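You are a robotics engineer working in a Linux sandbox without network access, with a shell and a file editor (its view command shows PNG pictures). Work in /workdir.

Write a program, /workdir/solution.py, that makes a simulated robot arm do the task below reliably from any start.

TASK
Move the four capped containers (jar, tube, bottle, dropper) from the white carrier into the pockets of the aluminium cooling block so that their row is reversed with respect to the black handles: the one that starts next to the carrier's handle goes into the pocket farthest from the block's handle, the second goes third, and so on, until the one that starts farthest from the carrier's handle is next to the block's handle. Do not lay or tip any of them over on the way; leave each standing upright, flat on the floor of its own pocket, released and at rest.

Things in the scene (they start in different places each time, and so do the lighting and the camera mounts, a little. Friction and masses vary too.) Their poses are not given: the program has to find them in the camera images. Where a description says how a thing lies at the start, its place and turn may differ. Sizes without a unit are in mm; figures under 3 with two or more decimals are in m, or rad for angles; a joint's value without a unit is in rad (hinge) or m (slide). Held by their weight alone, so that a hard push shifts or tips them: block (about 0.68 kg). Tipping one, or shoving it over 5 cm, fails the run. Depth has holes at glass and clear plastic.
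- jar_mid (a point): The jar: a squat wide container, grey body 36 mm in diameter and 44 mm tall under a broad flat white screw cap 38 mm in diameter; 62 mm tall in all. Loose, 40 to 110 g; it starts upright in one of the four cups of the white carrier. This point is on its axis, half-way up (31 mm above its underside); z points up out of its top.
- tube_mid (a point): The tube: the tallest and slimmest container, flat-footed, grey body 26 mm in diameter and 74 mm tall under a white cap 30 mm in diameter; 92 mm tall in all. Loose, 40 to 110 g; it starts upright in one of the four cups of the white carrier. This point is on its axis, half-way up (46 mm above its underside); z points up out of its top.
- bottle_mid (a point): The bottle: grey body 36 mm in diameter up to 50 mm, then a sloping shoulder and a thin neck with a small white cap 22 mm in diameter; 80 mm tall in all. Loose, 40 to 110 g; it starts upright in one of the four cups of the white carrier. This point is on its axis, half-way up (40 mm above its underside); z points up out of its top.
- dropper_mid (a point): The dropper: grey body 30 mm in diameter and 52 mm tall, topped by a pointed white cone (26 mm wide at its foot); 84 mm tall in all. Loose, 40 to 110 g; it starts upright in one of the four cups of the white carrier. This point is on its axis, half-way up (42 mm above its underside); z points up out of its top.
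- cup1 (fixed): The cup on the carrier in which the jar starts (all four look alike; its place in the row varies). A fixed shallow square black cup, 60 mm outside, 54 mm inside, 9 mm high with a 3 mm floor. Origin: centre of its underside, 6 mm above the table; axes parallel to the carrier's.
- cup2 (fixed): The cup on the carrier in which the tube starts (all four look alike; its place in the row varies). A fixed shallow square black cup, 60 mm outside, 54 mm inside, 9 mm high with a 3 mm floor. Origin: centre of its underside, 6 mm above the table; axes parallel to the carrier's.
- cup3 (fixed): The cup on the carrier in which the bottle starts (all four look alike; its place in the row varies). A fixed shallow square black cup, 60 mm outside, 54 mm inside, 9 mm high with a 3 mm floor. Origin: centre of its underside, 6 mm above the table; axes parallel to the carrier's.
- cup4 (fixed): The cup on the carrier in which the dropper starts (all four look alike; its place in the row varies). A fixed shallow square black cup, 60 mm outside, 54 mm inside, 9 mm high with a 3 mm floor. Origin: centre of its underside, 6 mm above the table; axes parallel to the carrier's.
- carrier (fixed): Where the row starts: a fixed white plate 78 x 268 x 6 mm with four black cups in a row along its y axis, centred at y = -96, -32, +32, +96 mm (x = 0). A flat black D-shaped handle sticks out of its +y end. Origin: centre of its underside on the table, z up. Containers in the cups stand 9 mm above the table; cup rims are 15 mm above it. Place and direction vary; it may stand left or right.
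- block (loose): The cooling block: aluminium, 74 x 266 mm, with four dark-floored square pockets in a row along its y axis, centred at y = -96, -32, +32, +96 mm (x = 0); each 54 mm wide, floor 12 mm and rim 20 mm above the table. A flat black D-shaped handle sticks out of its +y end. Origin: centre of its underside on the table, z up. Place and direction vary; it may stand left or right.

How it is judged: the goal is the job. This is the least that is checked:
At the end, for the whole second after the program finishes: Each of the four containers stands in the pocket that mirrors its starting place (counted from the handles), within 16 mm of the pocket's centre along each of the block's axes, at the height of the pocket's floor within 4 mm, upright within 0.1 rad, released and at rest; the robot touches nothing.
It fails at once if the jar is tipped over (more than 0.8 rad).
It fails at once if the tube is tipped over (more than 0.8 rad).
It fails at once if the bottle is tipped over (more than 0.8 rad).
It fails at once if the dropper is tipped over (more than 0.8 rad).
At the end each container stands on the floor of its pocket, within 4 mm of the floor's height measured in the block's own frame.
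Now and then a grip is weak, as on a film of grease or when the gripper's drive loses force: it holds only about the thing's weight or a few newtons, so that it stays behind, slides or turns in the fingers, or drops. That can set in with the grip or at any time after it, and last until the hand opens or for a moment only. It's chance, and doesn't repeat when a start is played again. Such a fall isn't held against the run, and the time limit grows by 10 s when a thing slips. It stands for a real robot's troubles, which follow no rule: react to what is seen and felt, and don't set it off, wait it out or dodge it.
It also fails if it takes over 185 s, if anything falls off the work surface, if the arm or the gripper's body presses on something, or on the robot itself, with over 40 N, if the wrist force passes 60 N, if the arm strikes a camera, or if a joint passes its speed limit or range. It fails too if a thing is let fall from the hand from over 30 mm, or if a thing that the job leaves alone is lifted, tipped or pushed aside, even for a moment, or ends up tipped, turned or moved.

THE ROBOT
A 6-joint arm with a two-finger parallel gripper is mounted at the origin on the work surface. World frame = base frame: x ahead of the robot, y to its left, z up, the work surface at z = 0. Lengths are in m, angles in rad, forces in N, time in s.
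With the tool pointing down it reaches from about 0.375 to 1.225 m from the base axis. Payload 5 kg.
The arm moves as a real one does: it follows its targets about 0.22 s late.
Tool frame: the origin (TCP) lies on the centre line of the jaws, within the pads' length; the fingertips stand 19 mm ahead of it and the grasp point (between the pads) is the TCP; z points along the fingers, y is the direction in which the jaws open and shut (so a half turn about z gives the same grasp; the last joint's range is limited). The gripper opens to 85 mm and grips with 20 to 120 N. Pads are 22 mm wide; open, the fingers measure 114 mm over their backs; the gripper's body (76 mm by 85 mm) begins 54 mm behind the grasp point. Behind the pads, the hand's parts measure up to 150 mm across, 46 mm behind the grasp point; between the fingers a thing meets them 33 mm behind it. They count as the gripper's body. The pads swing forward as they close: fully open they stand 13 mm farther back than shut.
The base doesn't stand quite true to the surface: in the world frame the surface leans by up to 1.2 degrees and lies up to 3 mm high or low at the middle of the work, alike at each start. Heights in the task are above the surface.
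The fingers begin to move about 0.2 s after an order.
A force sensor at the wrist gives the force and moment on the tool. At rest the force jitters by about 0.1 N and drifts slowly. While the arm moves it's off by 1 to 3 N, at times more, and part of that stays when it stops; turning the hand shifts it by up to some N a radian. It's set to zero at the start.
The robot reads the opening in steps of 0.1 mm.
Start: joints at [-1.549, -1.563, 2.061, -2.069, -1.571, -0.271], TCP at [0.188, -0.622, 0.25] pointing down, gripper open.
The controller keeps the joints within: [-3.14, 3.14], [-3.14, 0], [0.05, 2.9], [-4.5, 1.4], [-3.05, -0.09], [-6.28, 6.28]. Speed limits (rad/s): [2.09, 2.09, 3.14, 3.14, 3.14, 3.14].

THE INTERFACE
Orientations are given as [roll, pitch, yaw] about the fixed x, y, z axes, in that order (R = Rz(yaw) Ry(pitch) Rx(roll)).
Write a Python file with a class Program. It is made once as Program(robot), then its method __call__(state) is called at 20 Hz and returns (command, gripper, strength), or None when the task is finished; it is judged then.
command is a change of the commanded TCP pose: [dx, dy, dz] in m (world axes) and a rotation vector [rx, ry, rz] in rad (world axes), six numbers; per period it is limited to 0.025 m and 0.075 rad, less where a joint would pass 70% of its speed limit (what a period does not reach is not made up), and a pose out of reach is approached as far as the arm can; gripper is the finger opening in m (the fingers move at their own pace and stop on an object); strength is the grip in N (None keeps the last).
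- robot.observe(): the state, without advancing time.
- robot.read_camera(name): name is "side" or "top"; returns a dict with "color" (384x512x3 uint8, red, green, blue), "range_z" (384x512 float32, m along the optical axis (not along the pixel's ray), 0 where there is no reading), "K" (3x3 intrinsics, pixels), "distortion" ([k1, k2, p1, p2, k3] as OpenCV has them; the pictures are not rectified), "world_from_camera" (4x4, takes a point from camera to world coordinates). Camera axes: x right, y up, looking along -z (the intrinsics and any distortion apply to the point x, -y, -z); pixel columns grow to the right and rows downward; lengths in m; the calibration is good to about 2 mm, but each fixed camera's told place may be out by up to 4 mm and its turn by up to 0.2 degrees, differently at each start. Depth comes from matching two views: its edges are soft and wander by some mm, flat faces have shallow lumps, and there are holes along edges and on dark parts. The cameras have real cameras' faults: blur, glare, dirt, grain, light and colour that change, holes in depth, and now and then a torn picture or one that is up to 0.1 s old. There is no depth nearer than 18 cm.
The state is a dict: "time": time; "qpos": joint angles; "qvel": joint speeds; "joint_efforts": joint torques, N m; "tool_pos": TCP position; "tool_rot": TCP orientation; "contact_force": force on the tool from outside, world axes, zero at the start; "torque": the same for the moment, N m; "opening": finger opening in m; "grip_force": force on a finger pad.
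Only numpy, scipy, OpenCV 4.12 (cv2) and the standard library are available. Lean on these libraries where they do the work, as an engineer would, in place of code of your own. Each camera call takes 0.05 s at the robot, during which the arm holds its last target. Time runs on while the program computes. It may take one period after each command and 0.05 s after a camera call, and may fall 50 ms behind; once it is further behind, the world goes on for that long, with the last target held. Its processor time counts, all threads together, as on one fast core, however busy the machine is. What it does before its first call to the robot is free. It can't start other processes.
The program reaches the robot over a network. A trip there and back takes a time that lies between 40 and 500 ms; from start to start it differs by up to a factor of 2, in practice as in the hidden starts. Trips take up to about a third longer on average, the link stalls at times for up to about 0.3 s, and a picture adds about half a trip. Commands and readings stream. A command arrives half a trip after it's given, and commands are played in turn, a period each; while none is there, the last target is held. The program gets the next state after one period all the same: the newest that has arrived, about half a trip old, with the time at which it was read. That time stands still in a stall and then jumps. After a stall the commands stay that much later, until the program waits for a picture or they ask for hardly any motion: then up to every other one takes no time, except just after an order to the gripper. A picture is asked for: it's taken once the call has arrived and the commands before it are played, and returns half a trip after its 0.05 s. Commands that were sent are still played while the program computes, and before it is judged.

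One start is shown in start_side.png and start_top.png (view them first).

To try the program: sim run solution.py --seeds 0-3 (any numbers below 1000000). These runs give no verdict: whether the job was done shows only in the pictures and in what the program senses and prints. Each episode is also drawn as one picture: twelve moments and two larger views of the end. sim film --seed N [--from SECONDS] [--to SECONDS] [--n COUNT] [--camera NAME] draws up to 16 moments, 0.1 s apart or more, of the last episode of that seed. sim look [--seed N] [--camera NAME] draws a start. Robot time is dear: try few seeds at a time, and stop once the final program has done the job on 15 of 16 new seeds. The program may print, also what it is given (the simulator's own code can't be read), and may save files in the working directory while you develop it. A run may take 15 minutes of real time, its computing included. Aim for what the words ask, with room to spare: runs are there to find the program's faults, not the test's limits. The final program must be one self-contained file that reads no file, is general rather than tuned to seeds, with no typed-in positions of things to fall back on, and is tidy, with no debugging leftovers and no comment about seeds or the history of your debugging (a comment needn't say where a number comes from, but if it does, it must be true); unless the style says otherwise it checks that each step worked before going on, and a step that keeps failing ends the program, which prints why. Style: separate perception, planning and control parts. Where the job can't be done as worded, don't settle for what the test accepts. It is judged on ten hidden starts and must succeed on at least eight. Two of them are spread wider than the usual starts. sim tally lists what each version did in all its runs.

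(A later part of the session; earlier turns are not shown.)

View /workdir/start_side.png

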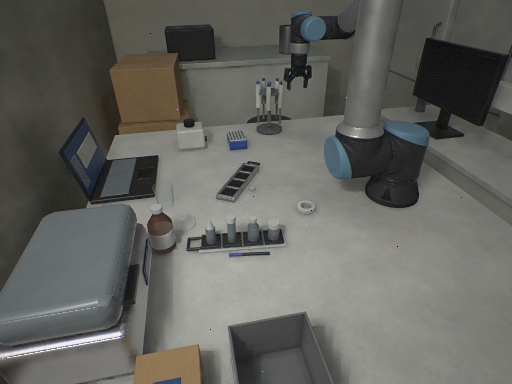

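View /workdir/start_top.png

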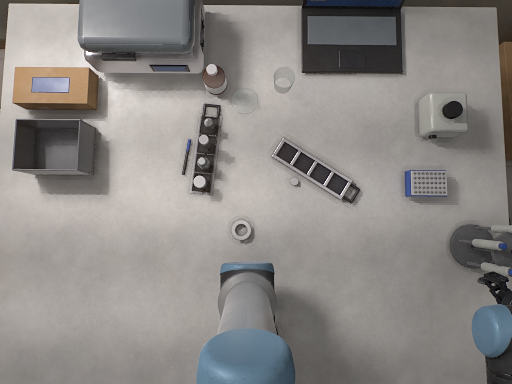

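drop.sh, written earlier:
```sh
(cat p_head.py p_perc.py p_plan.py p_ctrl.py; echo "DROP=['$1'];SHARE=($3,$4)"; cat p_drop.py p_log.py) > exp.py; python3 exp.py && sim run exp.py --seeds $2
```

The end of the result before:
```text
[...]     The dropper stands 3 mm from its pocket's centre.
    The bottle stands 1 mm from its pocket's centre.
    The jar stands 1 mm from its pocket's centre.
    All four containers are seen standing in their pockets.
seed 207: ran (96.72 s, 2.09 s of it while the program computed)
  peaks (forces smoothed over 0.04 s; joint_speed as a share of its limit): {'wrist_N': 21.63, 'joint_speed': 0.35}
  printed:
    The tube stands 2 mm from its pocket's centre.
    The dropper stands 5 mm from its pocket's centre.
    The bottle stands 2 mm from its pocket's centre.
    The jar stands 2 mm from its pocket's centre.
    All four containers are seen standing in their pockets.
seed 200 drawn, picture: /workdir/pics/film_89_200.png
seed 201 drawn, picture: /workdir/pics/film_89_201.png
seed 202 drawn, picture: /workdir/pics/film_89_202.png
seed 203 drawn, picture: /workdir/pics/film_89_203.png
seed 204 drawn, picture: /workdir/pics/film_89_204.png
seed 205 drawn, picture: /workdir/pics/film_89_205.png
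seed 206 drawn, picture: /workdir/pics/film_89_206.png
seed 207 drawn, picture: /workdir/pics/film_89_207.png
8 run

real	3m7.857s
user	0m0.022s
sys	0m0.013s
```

```bash
cd /workdir; sim run solution.py --seeds 208-215; sim tally | tail -5; for s in $(seq 200 215); do sim look --seed $s --camera top | tail -1; done
```

```text
seed 208: ran (92.3 s, 2.1 s of it while the program computed)
  peaks (forces smoothed over 0.04 s; joint_speed as a share of its limit): {'wrist_N': 12.53, 'joint_speed': 0.51}
  printed:
    The tube stands 1 mm from its pocket's centre.
    The dropper stands 1 mm from its pocket's centre.
    The bottle stands 0 mm from its pocket's centre.
    The jar stands 1 mm from its pocket's centre.
    All four containers are seen standing in their pockets.
seed 209: ran (98.22 s, 2.24 s of it while the program computed)
  peaks (forces smoothed over 0.04 s; joint_speed as a share of its limit): {'wrist_N': 19.11, 'joint_speed': 0.41}
  printed:
    The tube stands 5 mm from its pocket's centre.
    The dropper stands 0 mm from its pocket's centre.
    The bottle stands 2 mm from its pocket's centre.
    The jar stands 1 mm from its pocket's centre.
    All four containers are seen standing in their pockets.
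seed 210: ran (93.85 s, 2.15 s of it while the program computed)
  peaks (forces smoothed over 0.04 s; joint_speed as a share of its limit): {'wrist_N': 11.54, 'joint_speed': 0.36}
  printed:
    The tube stands 8 mm from its pocket's centre.
    The dropper stands 4 mm from its pocket's centre.
    The bottle stands 4 mm from its pocket's centre.
    The jar stands 2 mm from its pocket's centre.
    All four containers are seen standing in their pockets.
seed 211: ran (95.37 s, 2.11 s of it while the program computed)
  peaks (forces smoothed over 0.04 s; joint_speed as a share of its limit): {'wrist_N': 21.5, 'joint_speed': 0.38}
  printed:
    The tube stands 2 mm from its pocket's centre.
    The dropper stands 2 mm from its pocket's centre.
    The bottle stands 0 mm from its pocket's centre.
    The jar stands 1 mm from its pocket's centre.
    All four containers are seen standing in their pockets.
seed 212: ran (107.42 s, 2.18 s of it while the program computed)
  peaks (forces smoothed over 0.04 s; joint_speed as a share of its limit): {'wrist_N': 19.34, 'joint_speed': 0.35}
  printed:
    The tube stands 2 mm from its pocket's centre.
    The dropper stands 0 mm from its pocket's centre.
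    The grip on the bottle gave way; setting it back.
    The bottle stands 2 mm from its pocket's centre.
    The jar stands 1 mm from its pocket's centre.
    All four containers are seen standing in their pockets.
seed 213: ran (87.38 s, 2.08 s of it while the program computed)
  peaks (forces smoothed over 0.04 s; joint_speed as a share of its limit): {'wrist_N': 12.24, 'joint_speed': 0.51}
  printed:
    The tube stands 6 mm from its pocket's centre.
    The dropper stands 2 mm from its pocket's centre.
    The bottle stands 3 mm from its pocket's centre.
    The jar stands 2 mm from its pocket's centre.
    All four containers are seen standing in their pockets.
seed 214: ran (95.23 s, 2.17 s of it while the program computed)
  peaks (forces smoothed over 0.04 s; joint_speed as a share of its limit): {'wrist_N': 13.42, 'joint_speed': 0.46}
  printed:
    The tube stands 3 mm from its pocket's centre.
    The dropper stands 3 mm from its pocket's centre.
    The bottle stands 3 mm from its pocket's centre.
    The jar stands 1 mm from its pocket's centre.
    All four containers are seen standing in their pockets.
seed 215: ran (103.33 s, 2.22 s of it while the program computed)
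  peaks (forces smoothed over 0.04 s; joint_speed as a share of its limit): {'wrist_N': 15.88, 'joint_speed': 0.46}
  printed:
    The tube stands 3 mm from its pocket's centre.
    The grip on the dropper gave way; setting it back.
    The dropper stands 2 mm from its pocket's centre.
    The bottle stands 1 mm from its pocket's centre.
    The jar stands 0 mm from its pocket's centre.
    All four containers are seen standing in their pockets.
seed 208 drawn, picture: /workdir/pics/film_97_208.png
seed 209 drawn, picture: /workdir/pics/film_97_209.png
seed 210 drawn, picture: /workdir/pics/film_97_210.png
seed 211 drawn, picture: /workdir/pics/film_97_211.png
seed 212 drawn, picture: /workdir/pics/film_97_212.png
seed 213 drawn, picture: /workdir/pics/film_97_213.png
seed 214 drawn, picture: /workdir/pics/film_97_214.png
seed 215 drawn, picture: /workdir/pics/film_97_215.png
8 run
version 18, exp.py: 1 runs, on seeds 24; peak wrist force 20 N, highest fall 128 mm, largest shift of a thing to be left alone 0 mm
version 19, exp.py: 1 runs, on seeds 13; peak wrist force 26 N, highest fall 0 mm, largest shift of a thing to be left alone 0 mm
version 20, cap.py: 30 runs, on seeds 100-129; peak wrist force 0 N, highest fall 0 mm, largest shift of a thing to be left alone 0 mm
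version 21, dev.py: 1 runs, on seeds 127; peak wrist force 22 N, highest fall 0 mm, largest shift of a thing to be left alone 0 mm
version 22, solution.py as it stands: 16 runs, on seeds 200-215; peak wrist force 26 N, highest fall 0 mm, largest shift of a thing to be left alone 0 mm
picture: /workdir/pics/look_1.png
picture: /workdir/pics/look_2.png
picture: /workdir/pics/look_3.png
picture: /workdir/pics/look_4.png
picture: /workdir/pics/look_5.png
picture: /workdir/pics/look_6.png
picture: /workdir/pics/look_7.png
picture: /workdir/pics/look_8.png
picture: /workdir/pics/look_9.png
picture: /workdir/pics/look_10.png
picture: /workdir/pics/look_11.png
picture: /workdir/pics/look_12.png
picture: /workdir/pics/look_13.png
picture: /workdir/pics/look_14.png
picture: /workdir/pics/look_15.png
picture: /workdir/pics/look_16.png
```

```bash
cd /workdir; python3 - <<'E'
import cv2,numpy as np,glob
T=[]
for i,s in enumerate(range(200,216)):
    f=cv2.imread(glob.glob(f'pics/film_*_{s}.png')[0]); a=cv2.imread(f'pics/look_{i+1}.png')
    a=cv2.resize(a,(600,450),interpolation=cv2.INTER_CUBIC); b=f[675:1125,:600]; c=f[675:1125,600:]
    t=np.hstack([cv2.resize(x,(440,270),interpolation=cv2.INTER_CUBIC) for x in (a[105:285,150:445],b[125:305,150:445],c[150:345,130:445])])
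    t=np.uint8(np.clip(t*(140/np.median(t)),0,255)); cv2.putText(t,str(s),(5,20),0,.7,(0,255,255),2); T.append(t)
for k in range(4): cv2.imwrite(f'chk{k}.png',cv2.resize(np.vstack(T[k*4:k*4+4]),None,fx=1.4,fy=1.4,interpolation=cv2.INTER_CUBIC))
E
sim tally | head -18
```

View /workdir/chk0.png

View /workdir/chk1.png

View /workdir/chk2.png

View /workdir/chk3.png

```text
versions 1-10: 41 runs
version 11, exp.py: 1 runs, on seeds 19; peak wrist force 0 N, highest fall 0 mm, largest shift of a thing to be left alone 0 mm
version 12, exp.py: 1 runs, on seeds 20; peak wrist force 0 N, highest fall 0 mm, largest shift of a thing to be left alone 0 mm
version 13, exp.py: 1 runs, on seeds 23; peak wrist force 0 N, highest fall 0 mm, largest shift of a thing to be left alone 0 mm
version 14, exp.py: 1 runs, on seeds 22; peak wrist force 0 N, highest fall 0 mm, largest shift of a thing to be left alone 0 mm
version 15, exp.py: 1 runs, on seeds 19; peak wrist force 30 N, highest fall 126 mm, largest shift of a thing to be left alone 0 mm
version 16, exp.py: 1 runs, on seeds 20; peak wrist force 19 N, highest fall 68 mm, largest shift of a thing to be left alone 0 mm
version 17, exp.py: 1 runs, on seeds 23; peak wrist force 21 N, highest fall 121 mm, largest shift of a thing to be left alone 0 mm
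version 18, exp.py: 1 runs, on seeds 24; peak wrist force 20 N, highest fall 128 mm, largest shift of a thing to be left alone 0 mm
version 19, exp.py: 1 runs, on seeds 13; peak wrist force 26 N, highest fall 0 mm, largest shift of a thing to be left alone 0 mm
version 20, cap.py: 30 runs, on seeds 100-129; peak wrist force 0 N, highest fall 0 mm, largest shift of a thing to be left alone 0 mm
version 21, dev.py: 1 runs, on seeds 127; peak wrist force 22 N, highest fall 0 mm, largest shift of a thing to be left alone 0 mm
version 22, solution.py as it stands: 16 runs, on seeds 200-215; peak wrist force 26 N, highest fall 0 mm, largest shift of a thing to be left alone 0 mm
```

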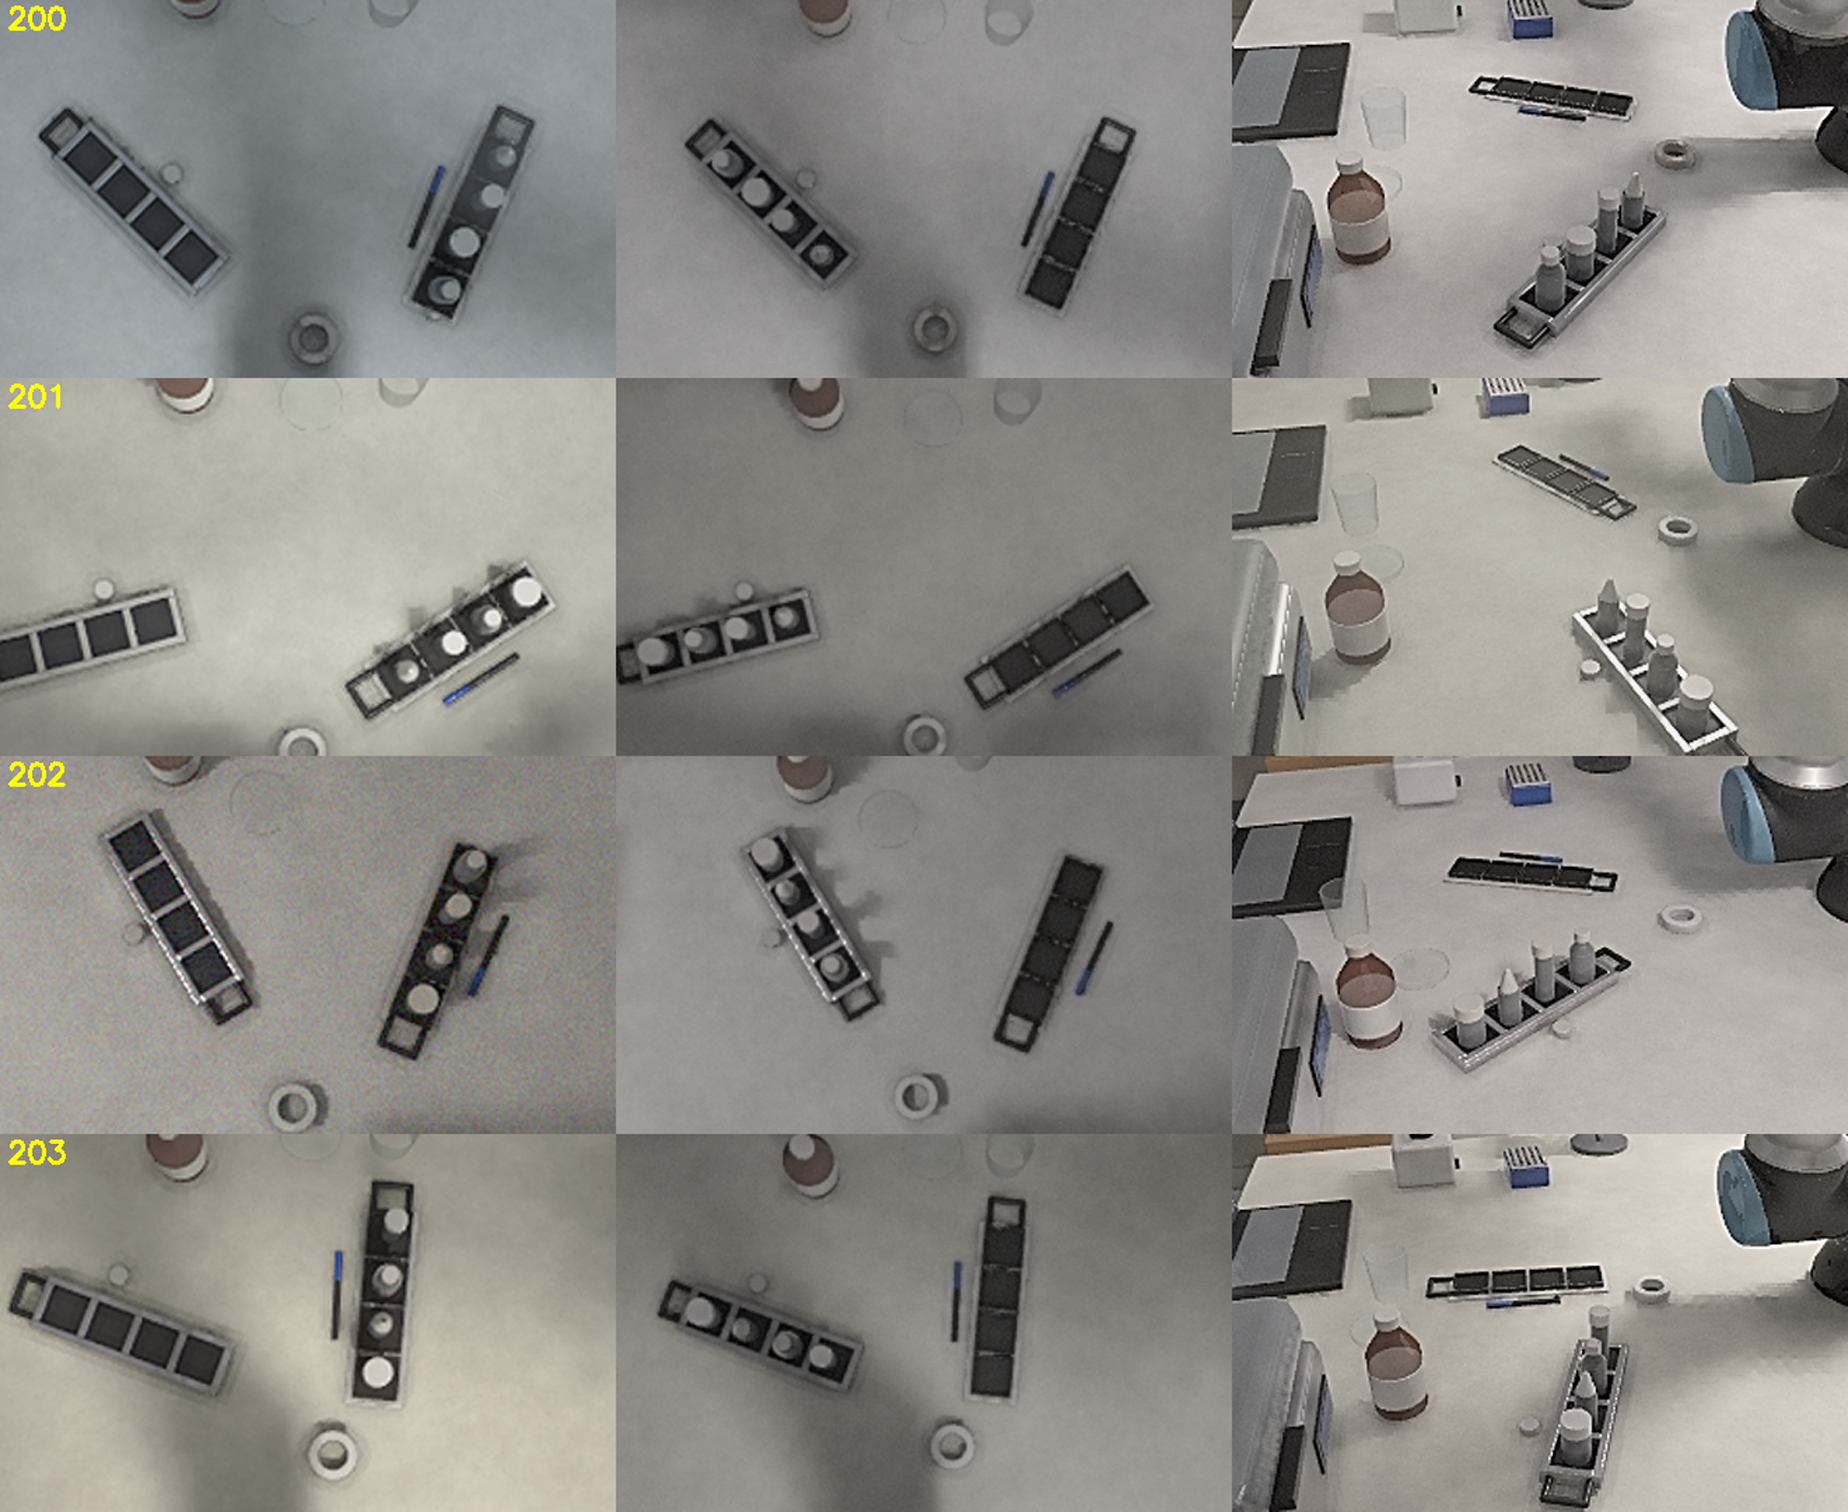

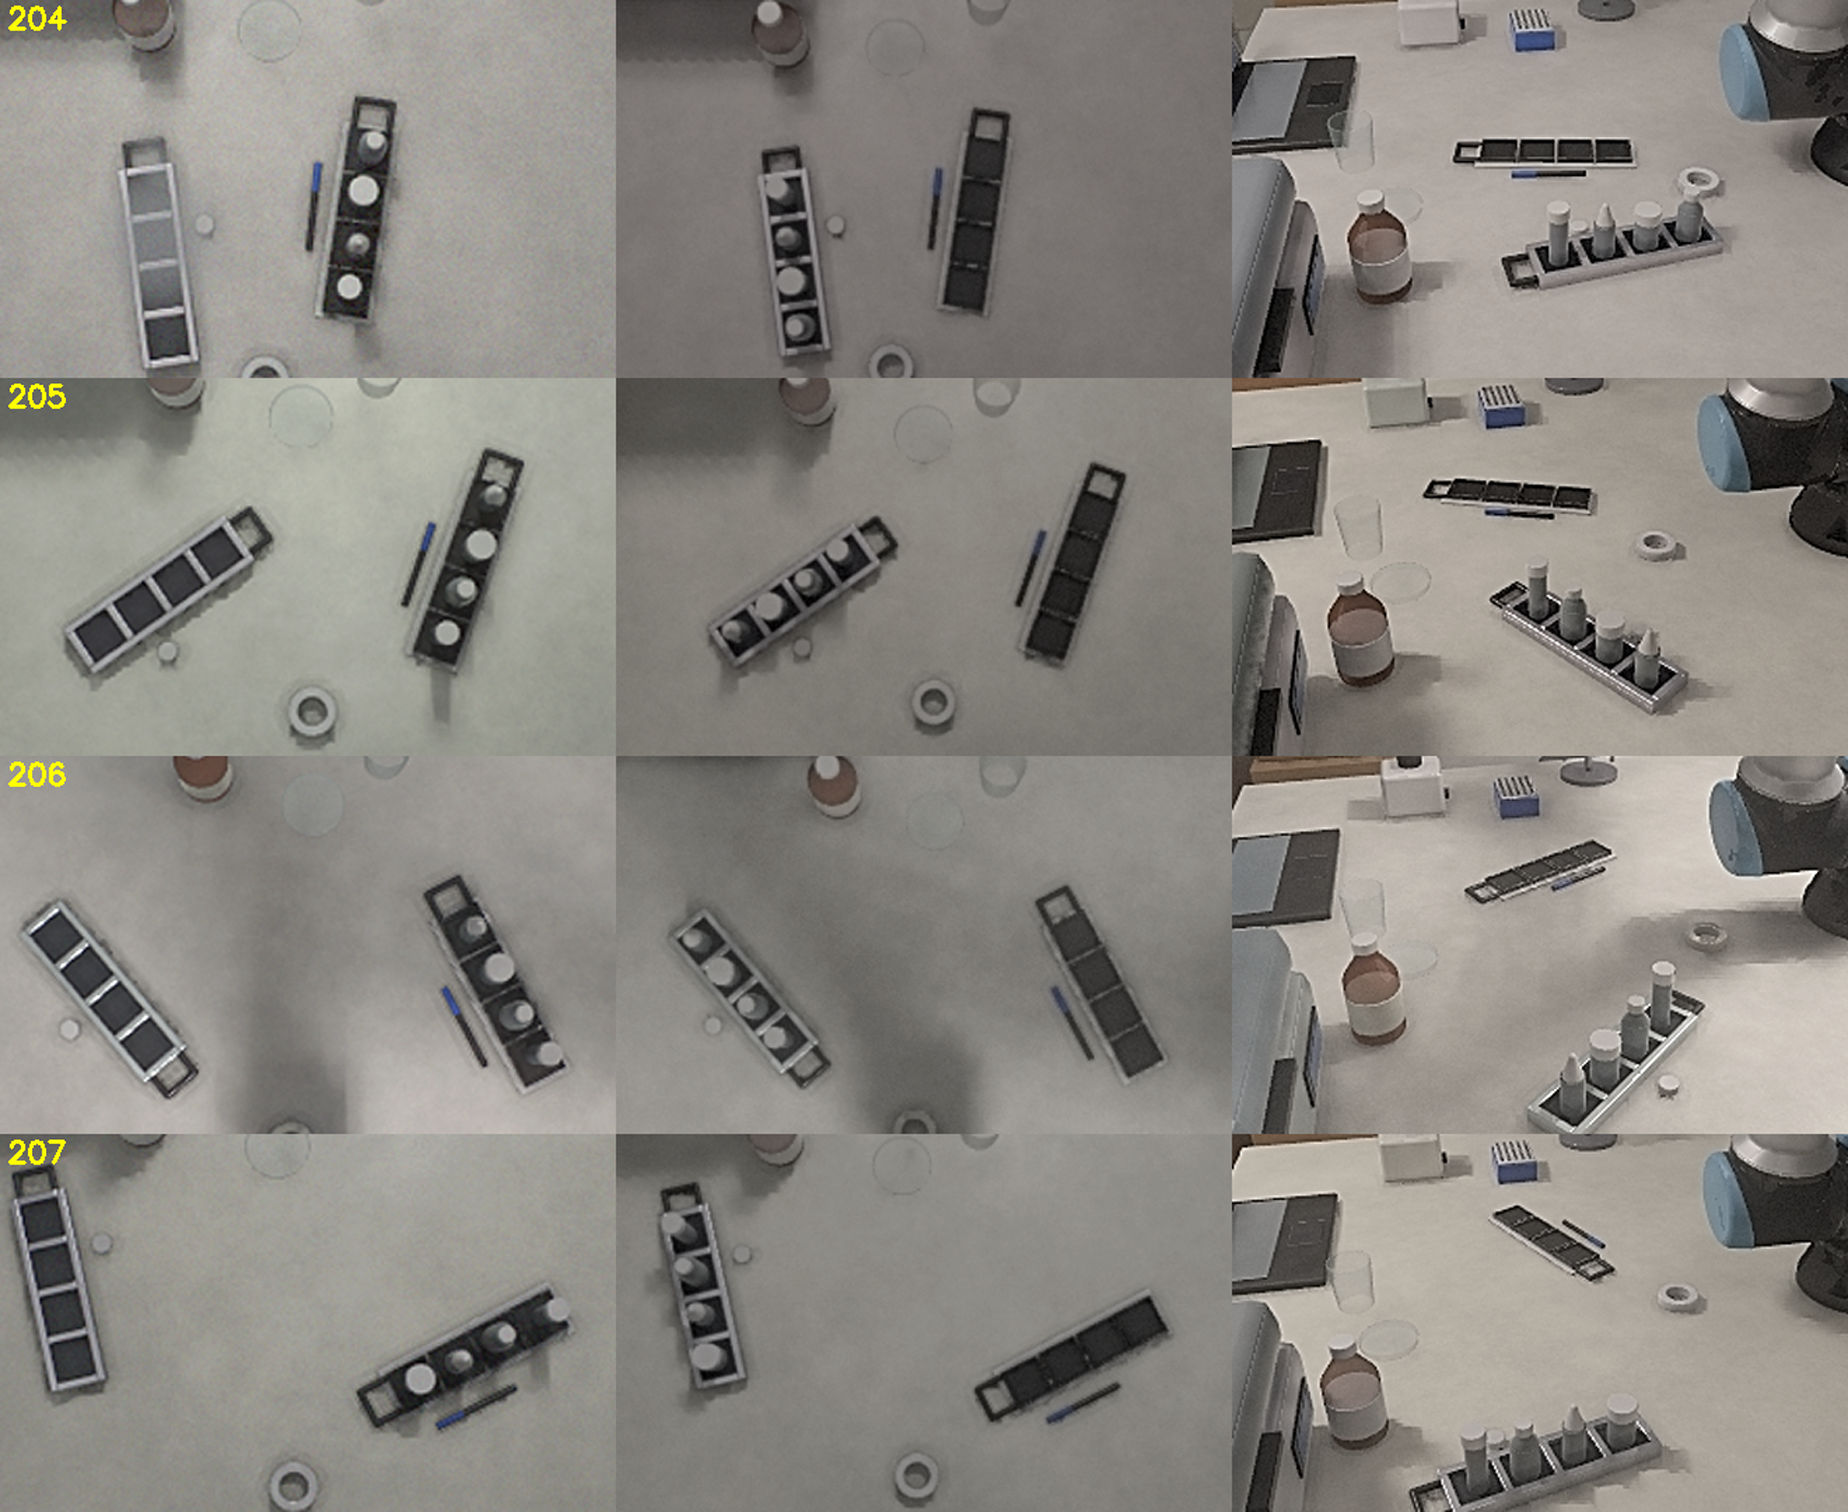

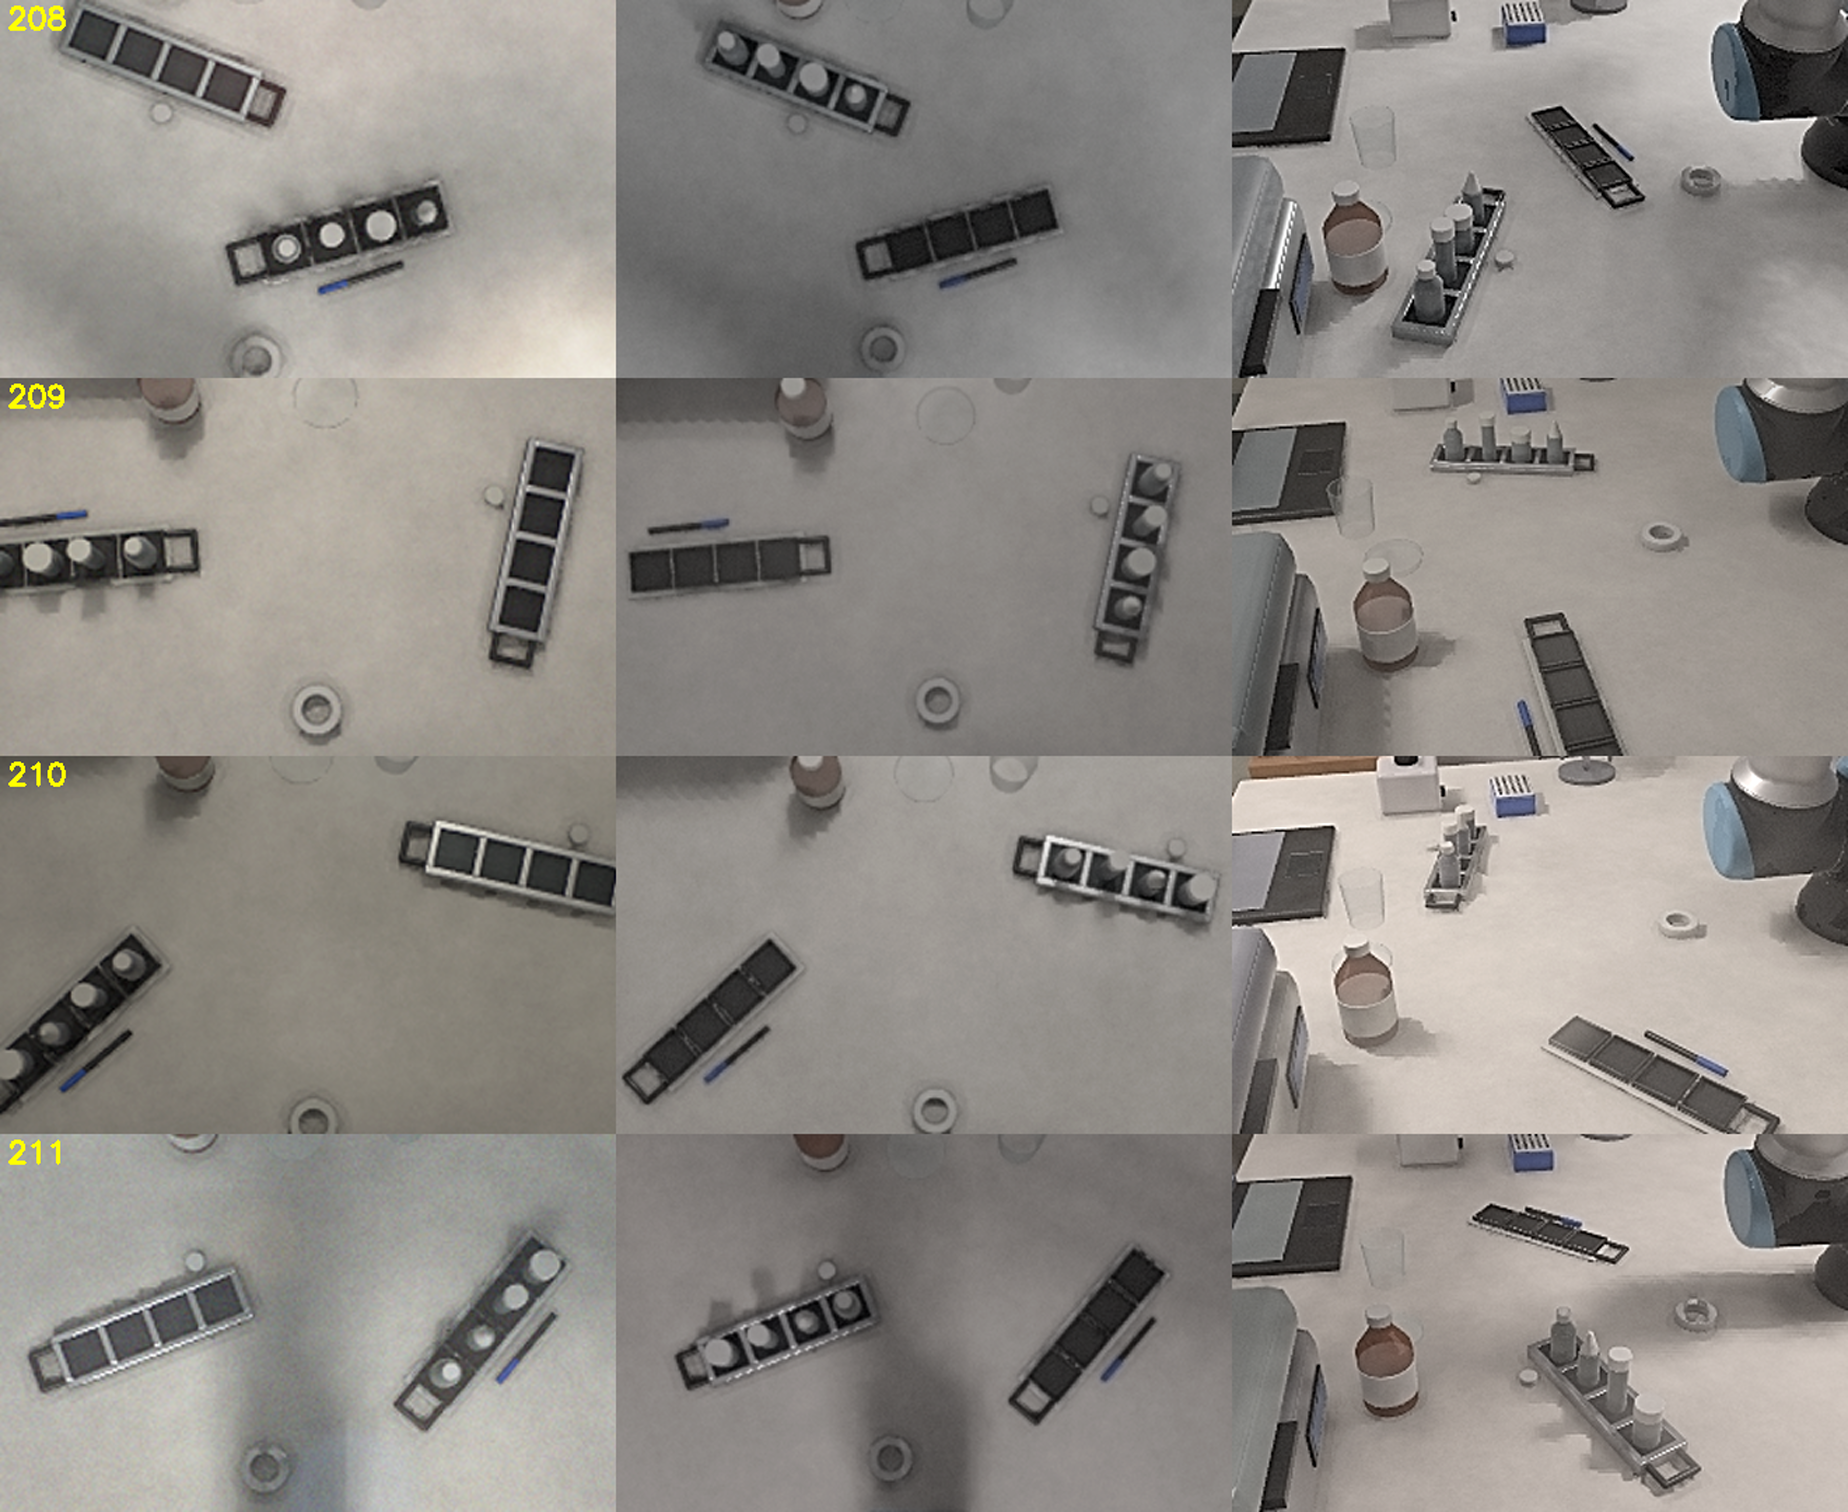

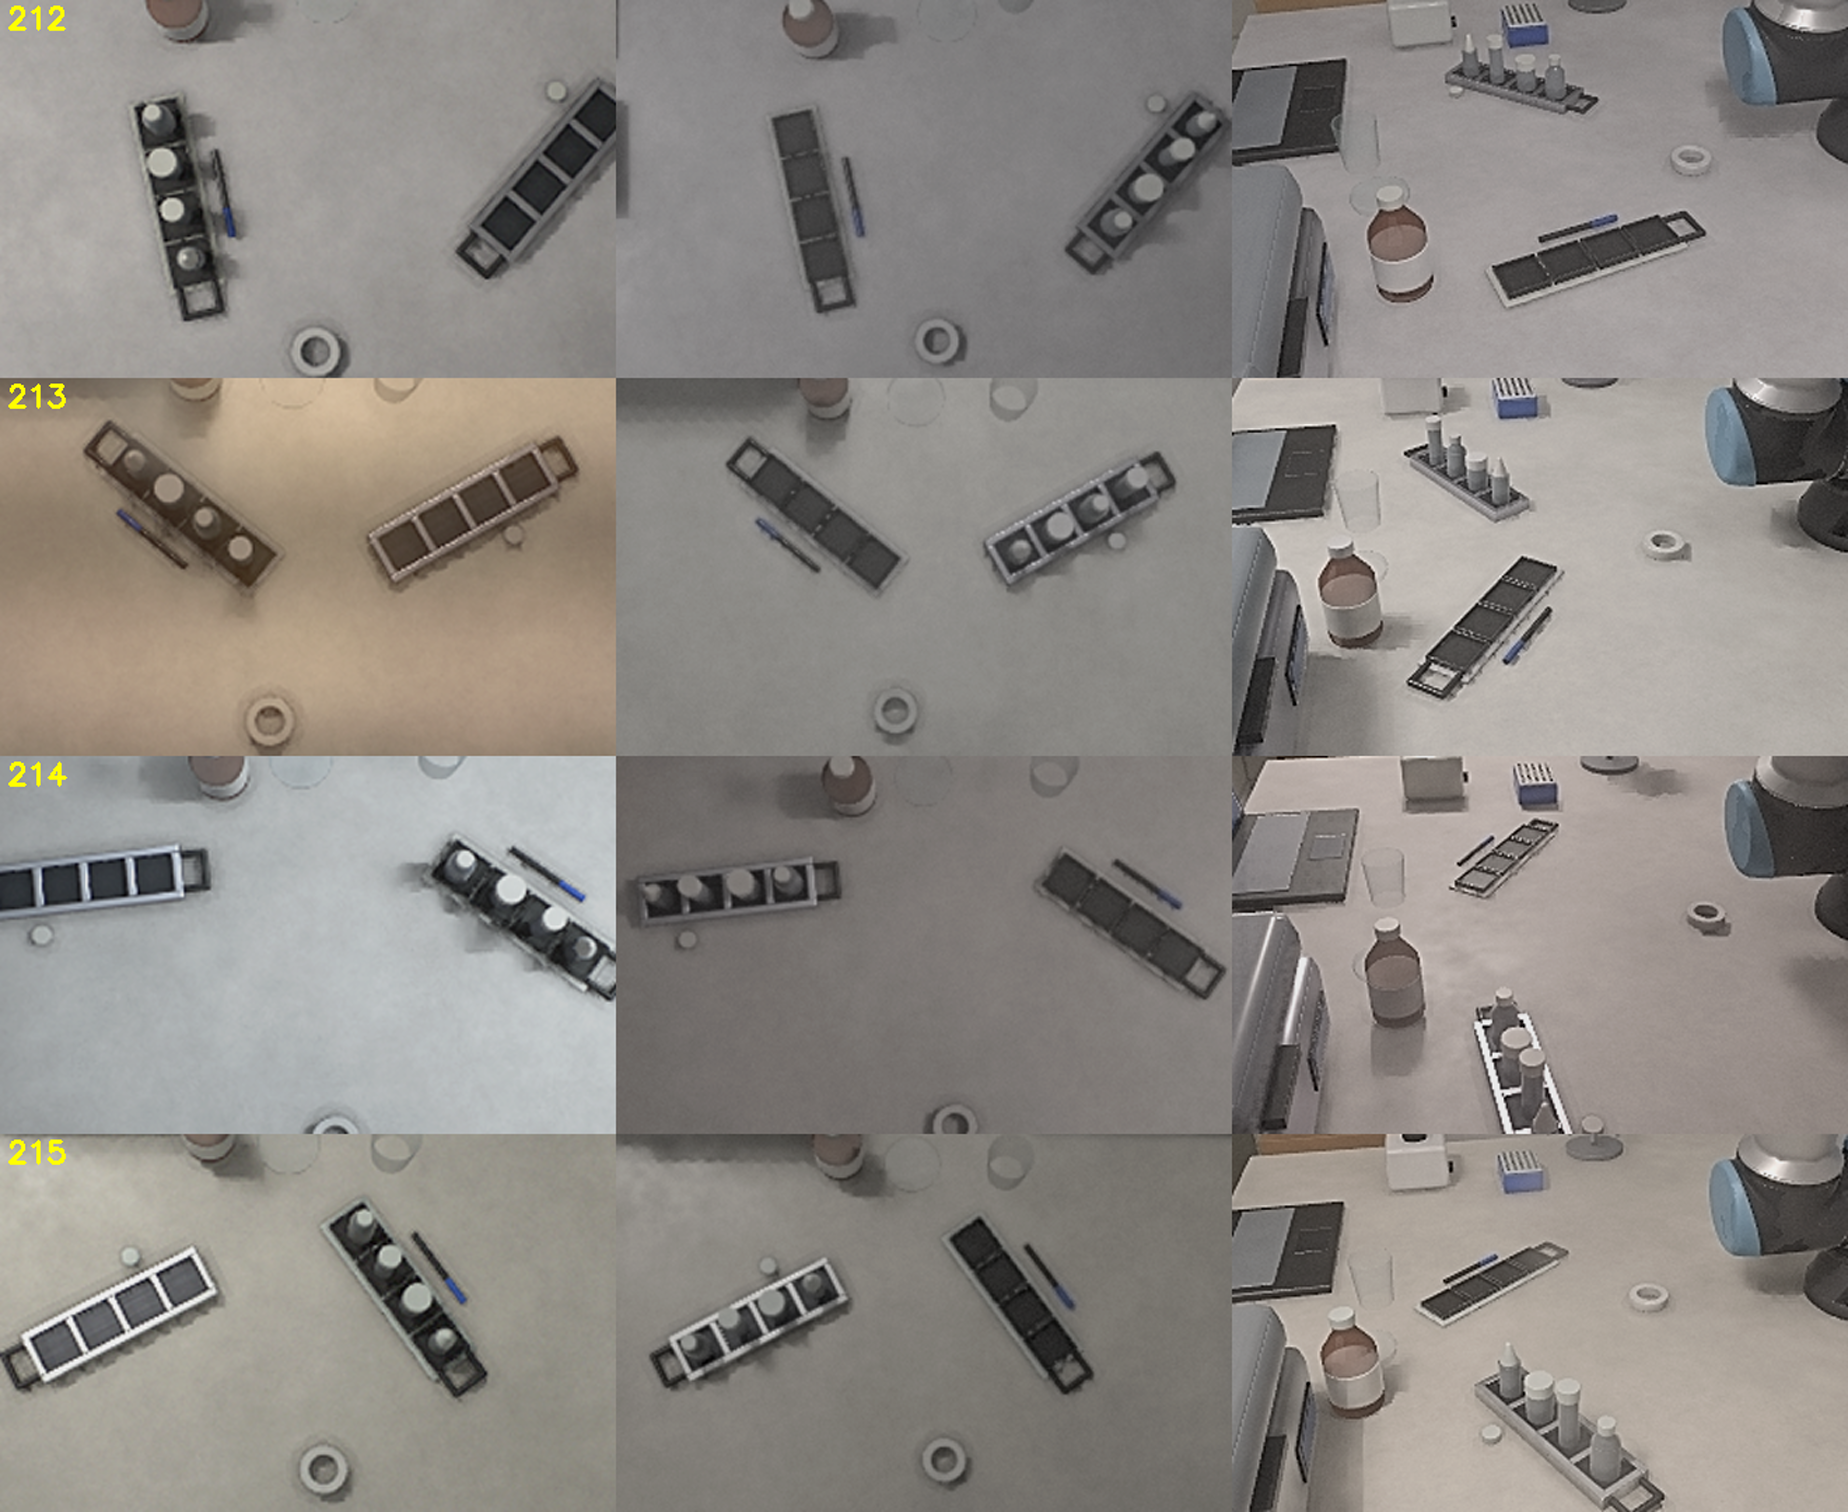

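```bash
cd /workdir; rm -rf data logs old __pycache__ p_*.py x_ctrl.py t[0-9].py viz*.py v*.png chk*.png cap.py dev.py exp.py lg.py gl.py drop.sh; ls; grep -n -i "seed\|debug\|open(" solution.py; sim tally | tail -1
```

```text
pics
solution.py
start_side.png
start_top.png
version 22, solution.py as it stands: 16 runs, on seeds 200-215; peak wrist force 26 N, highest fall 0 mm, largest shift of a thing to be left alone 0 mm
```

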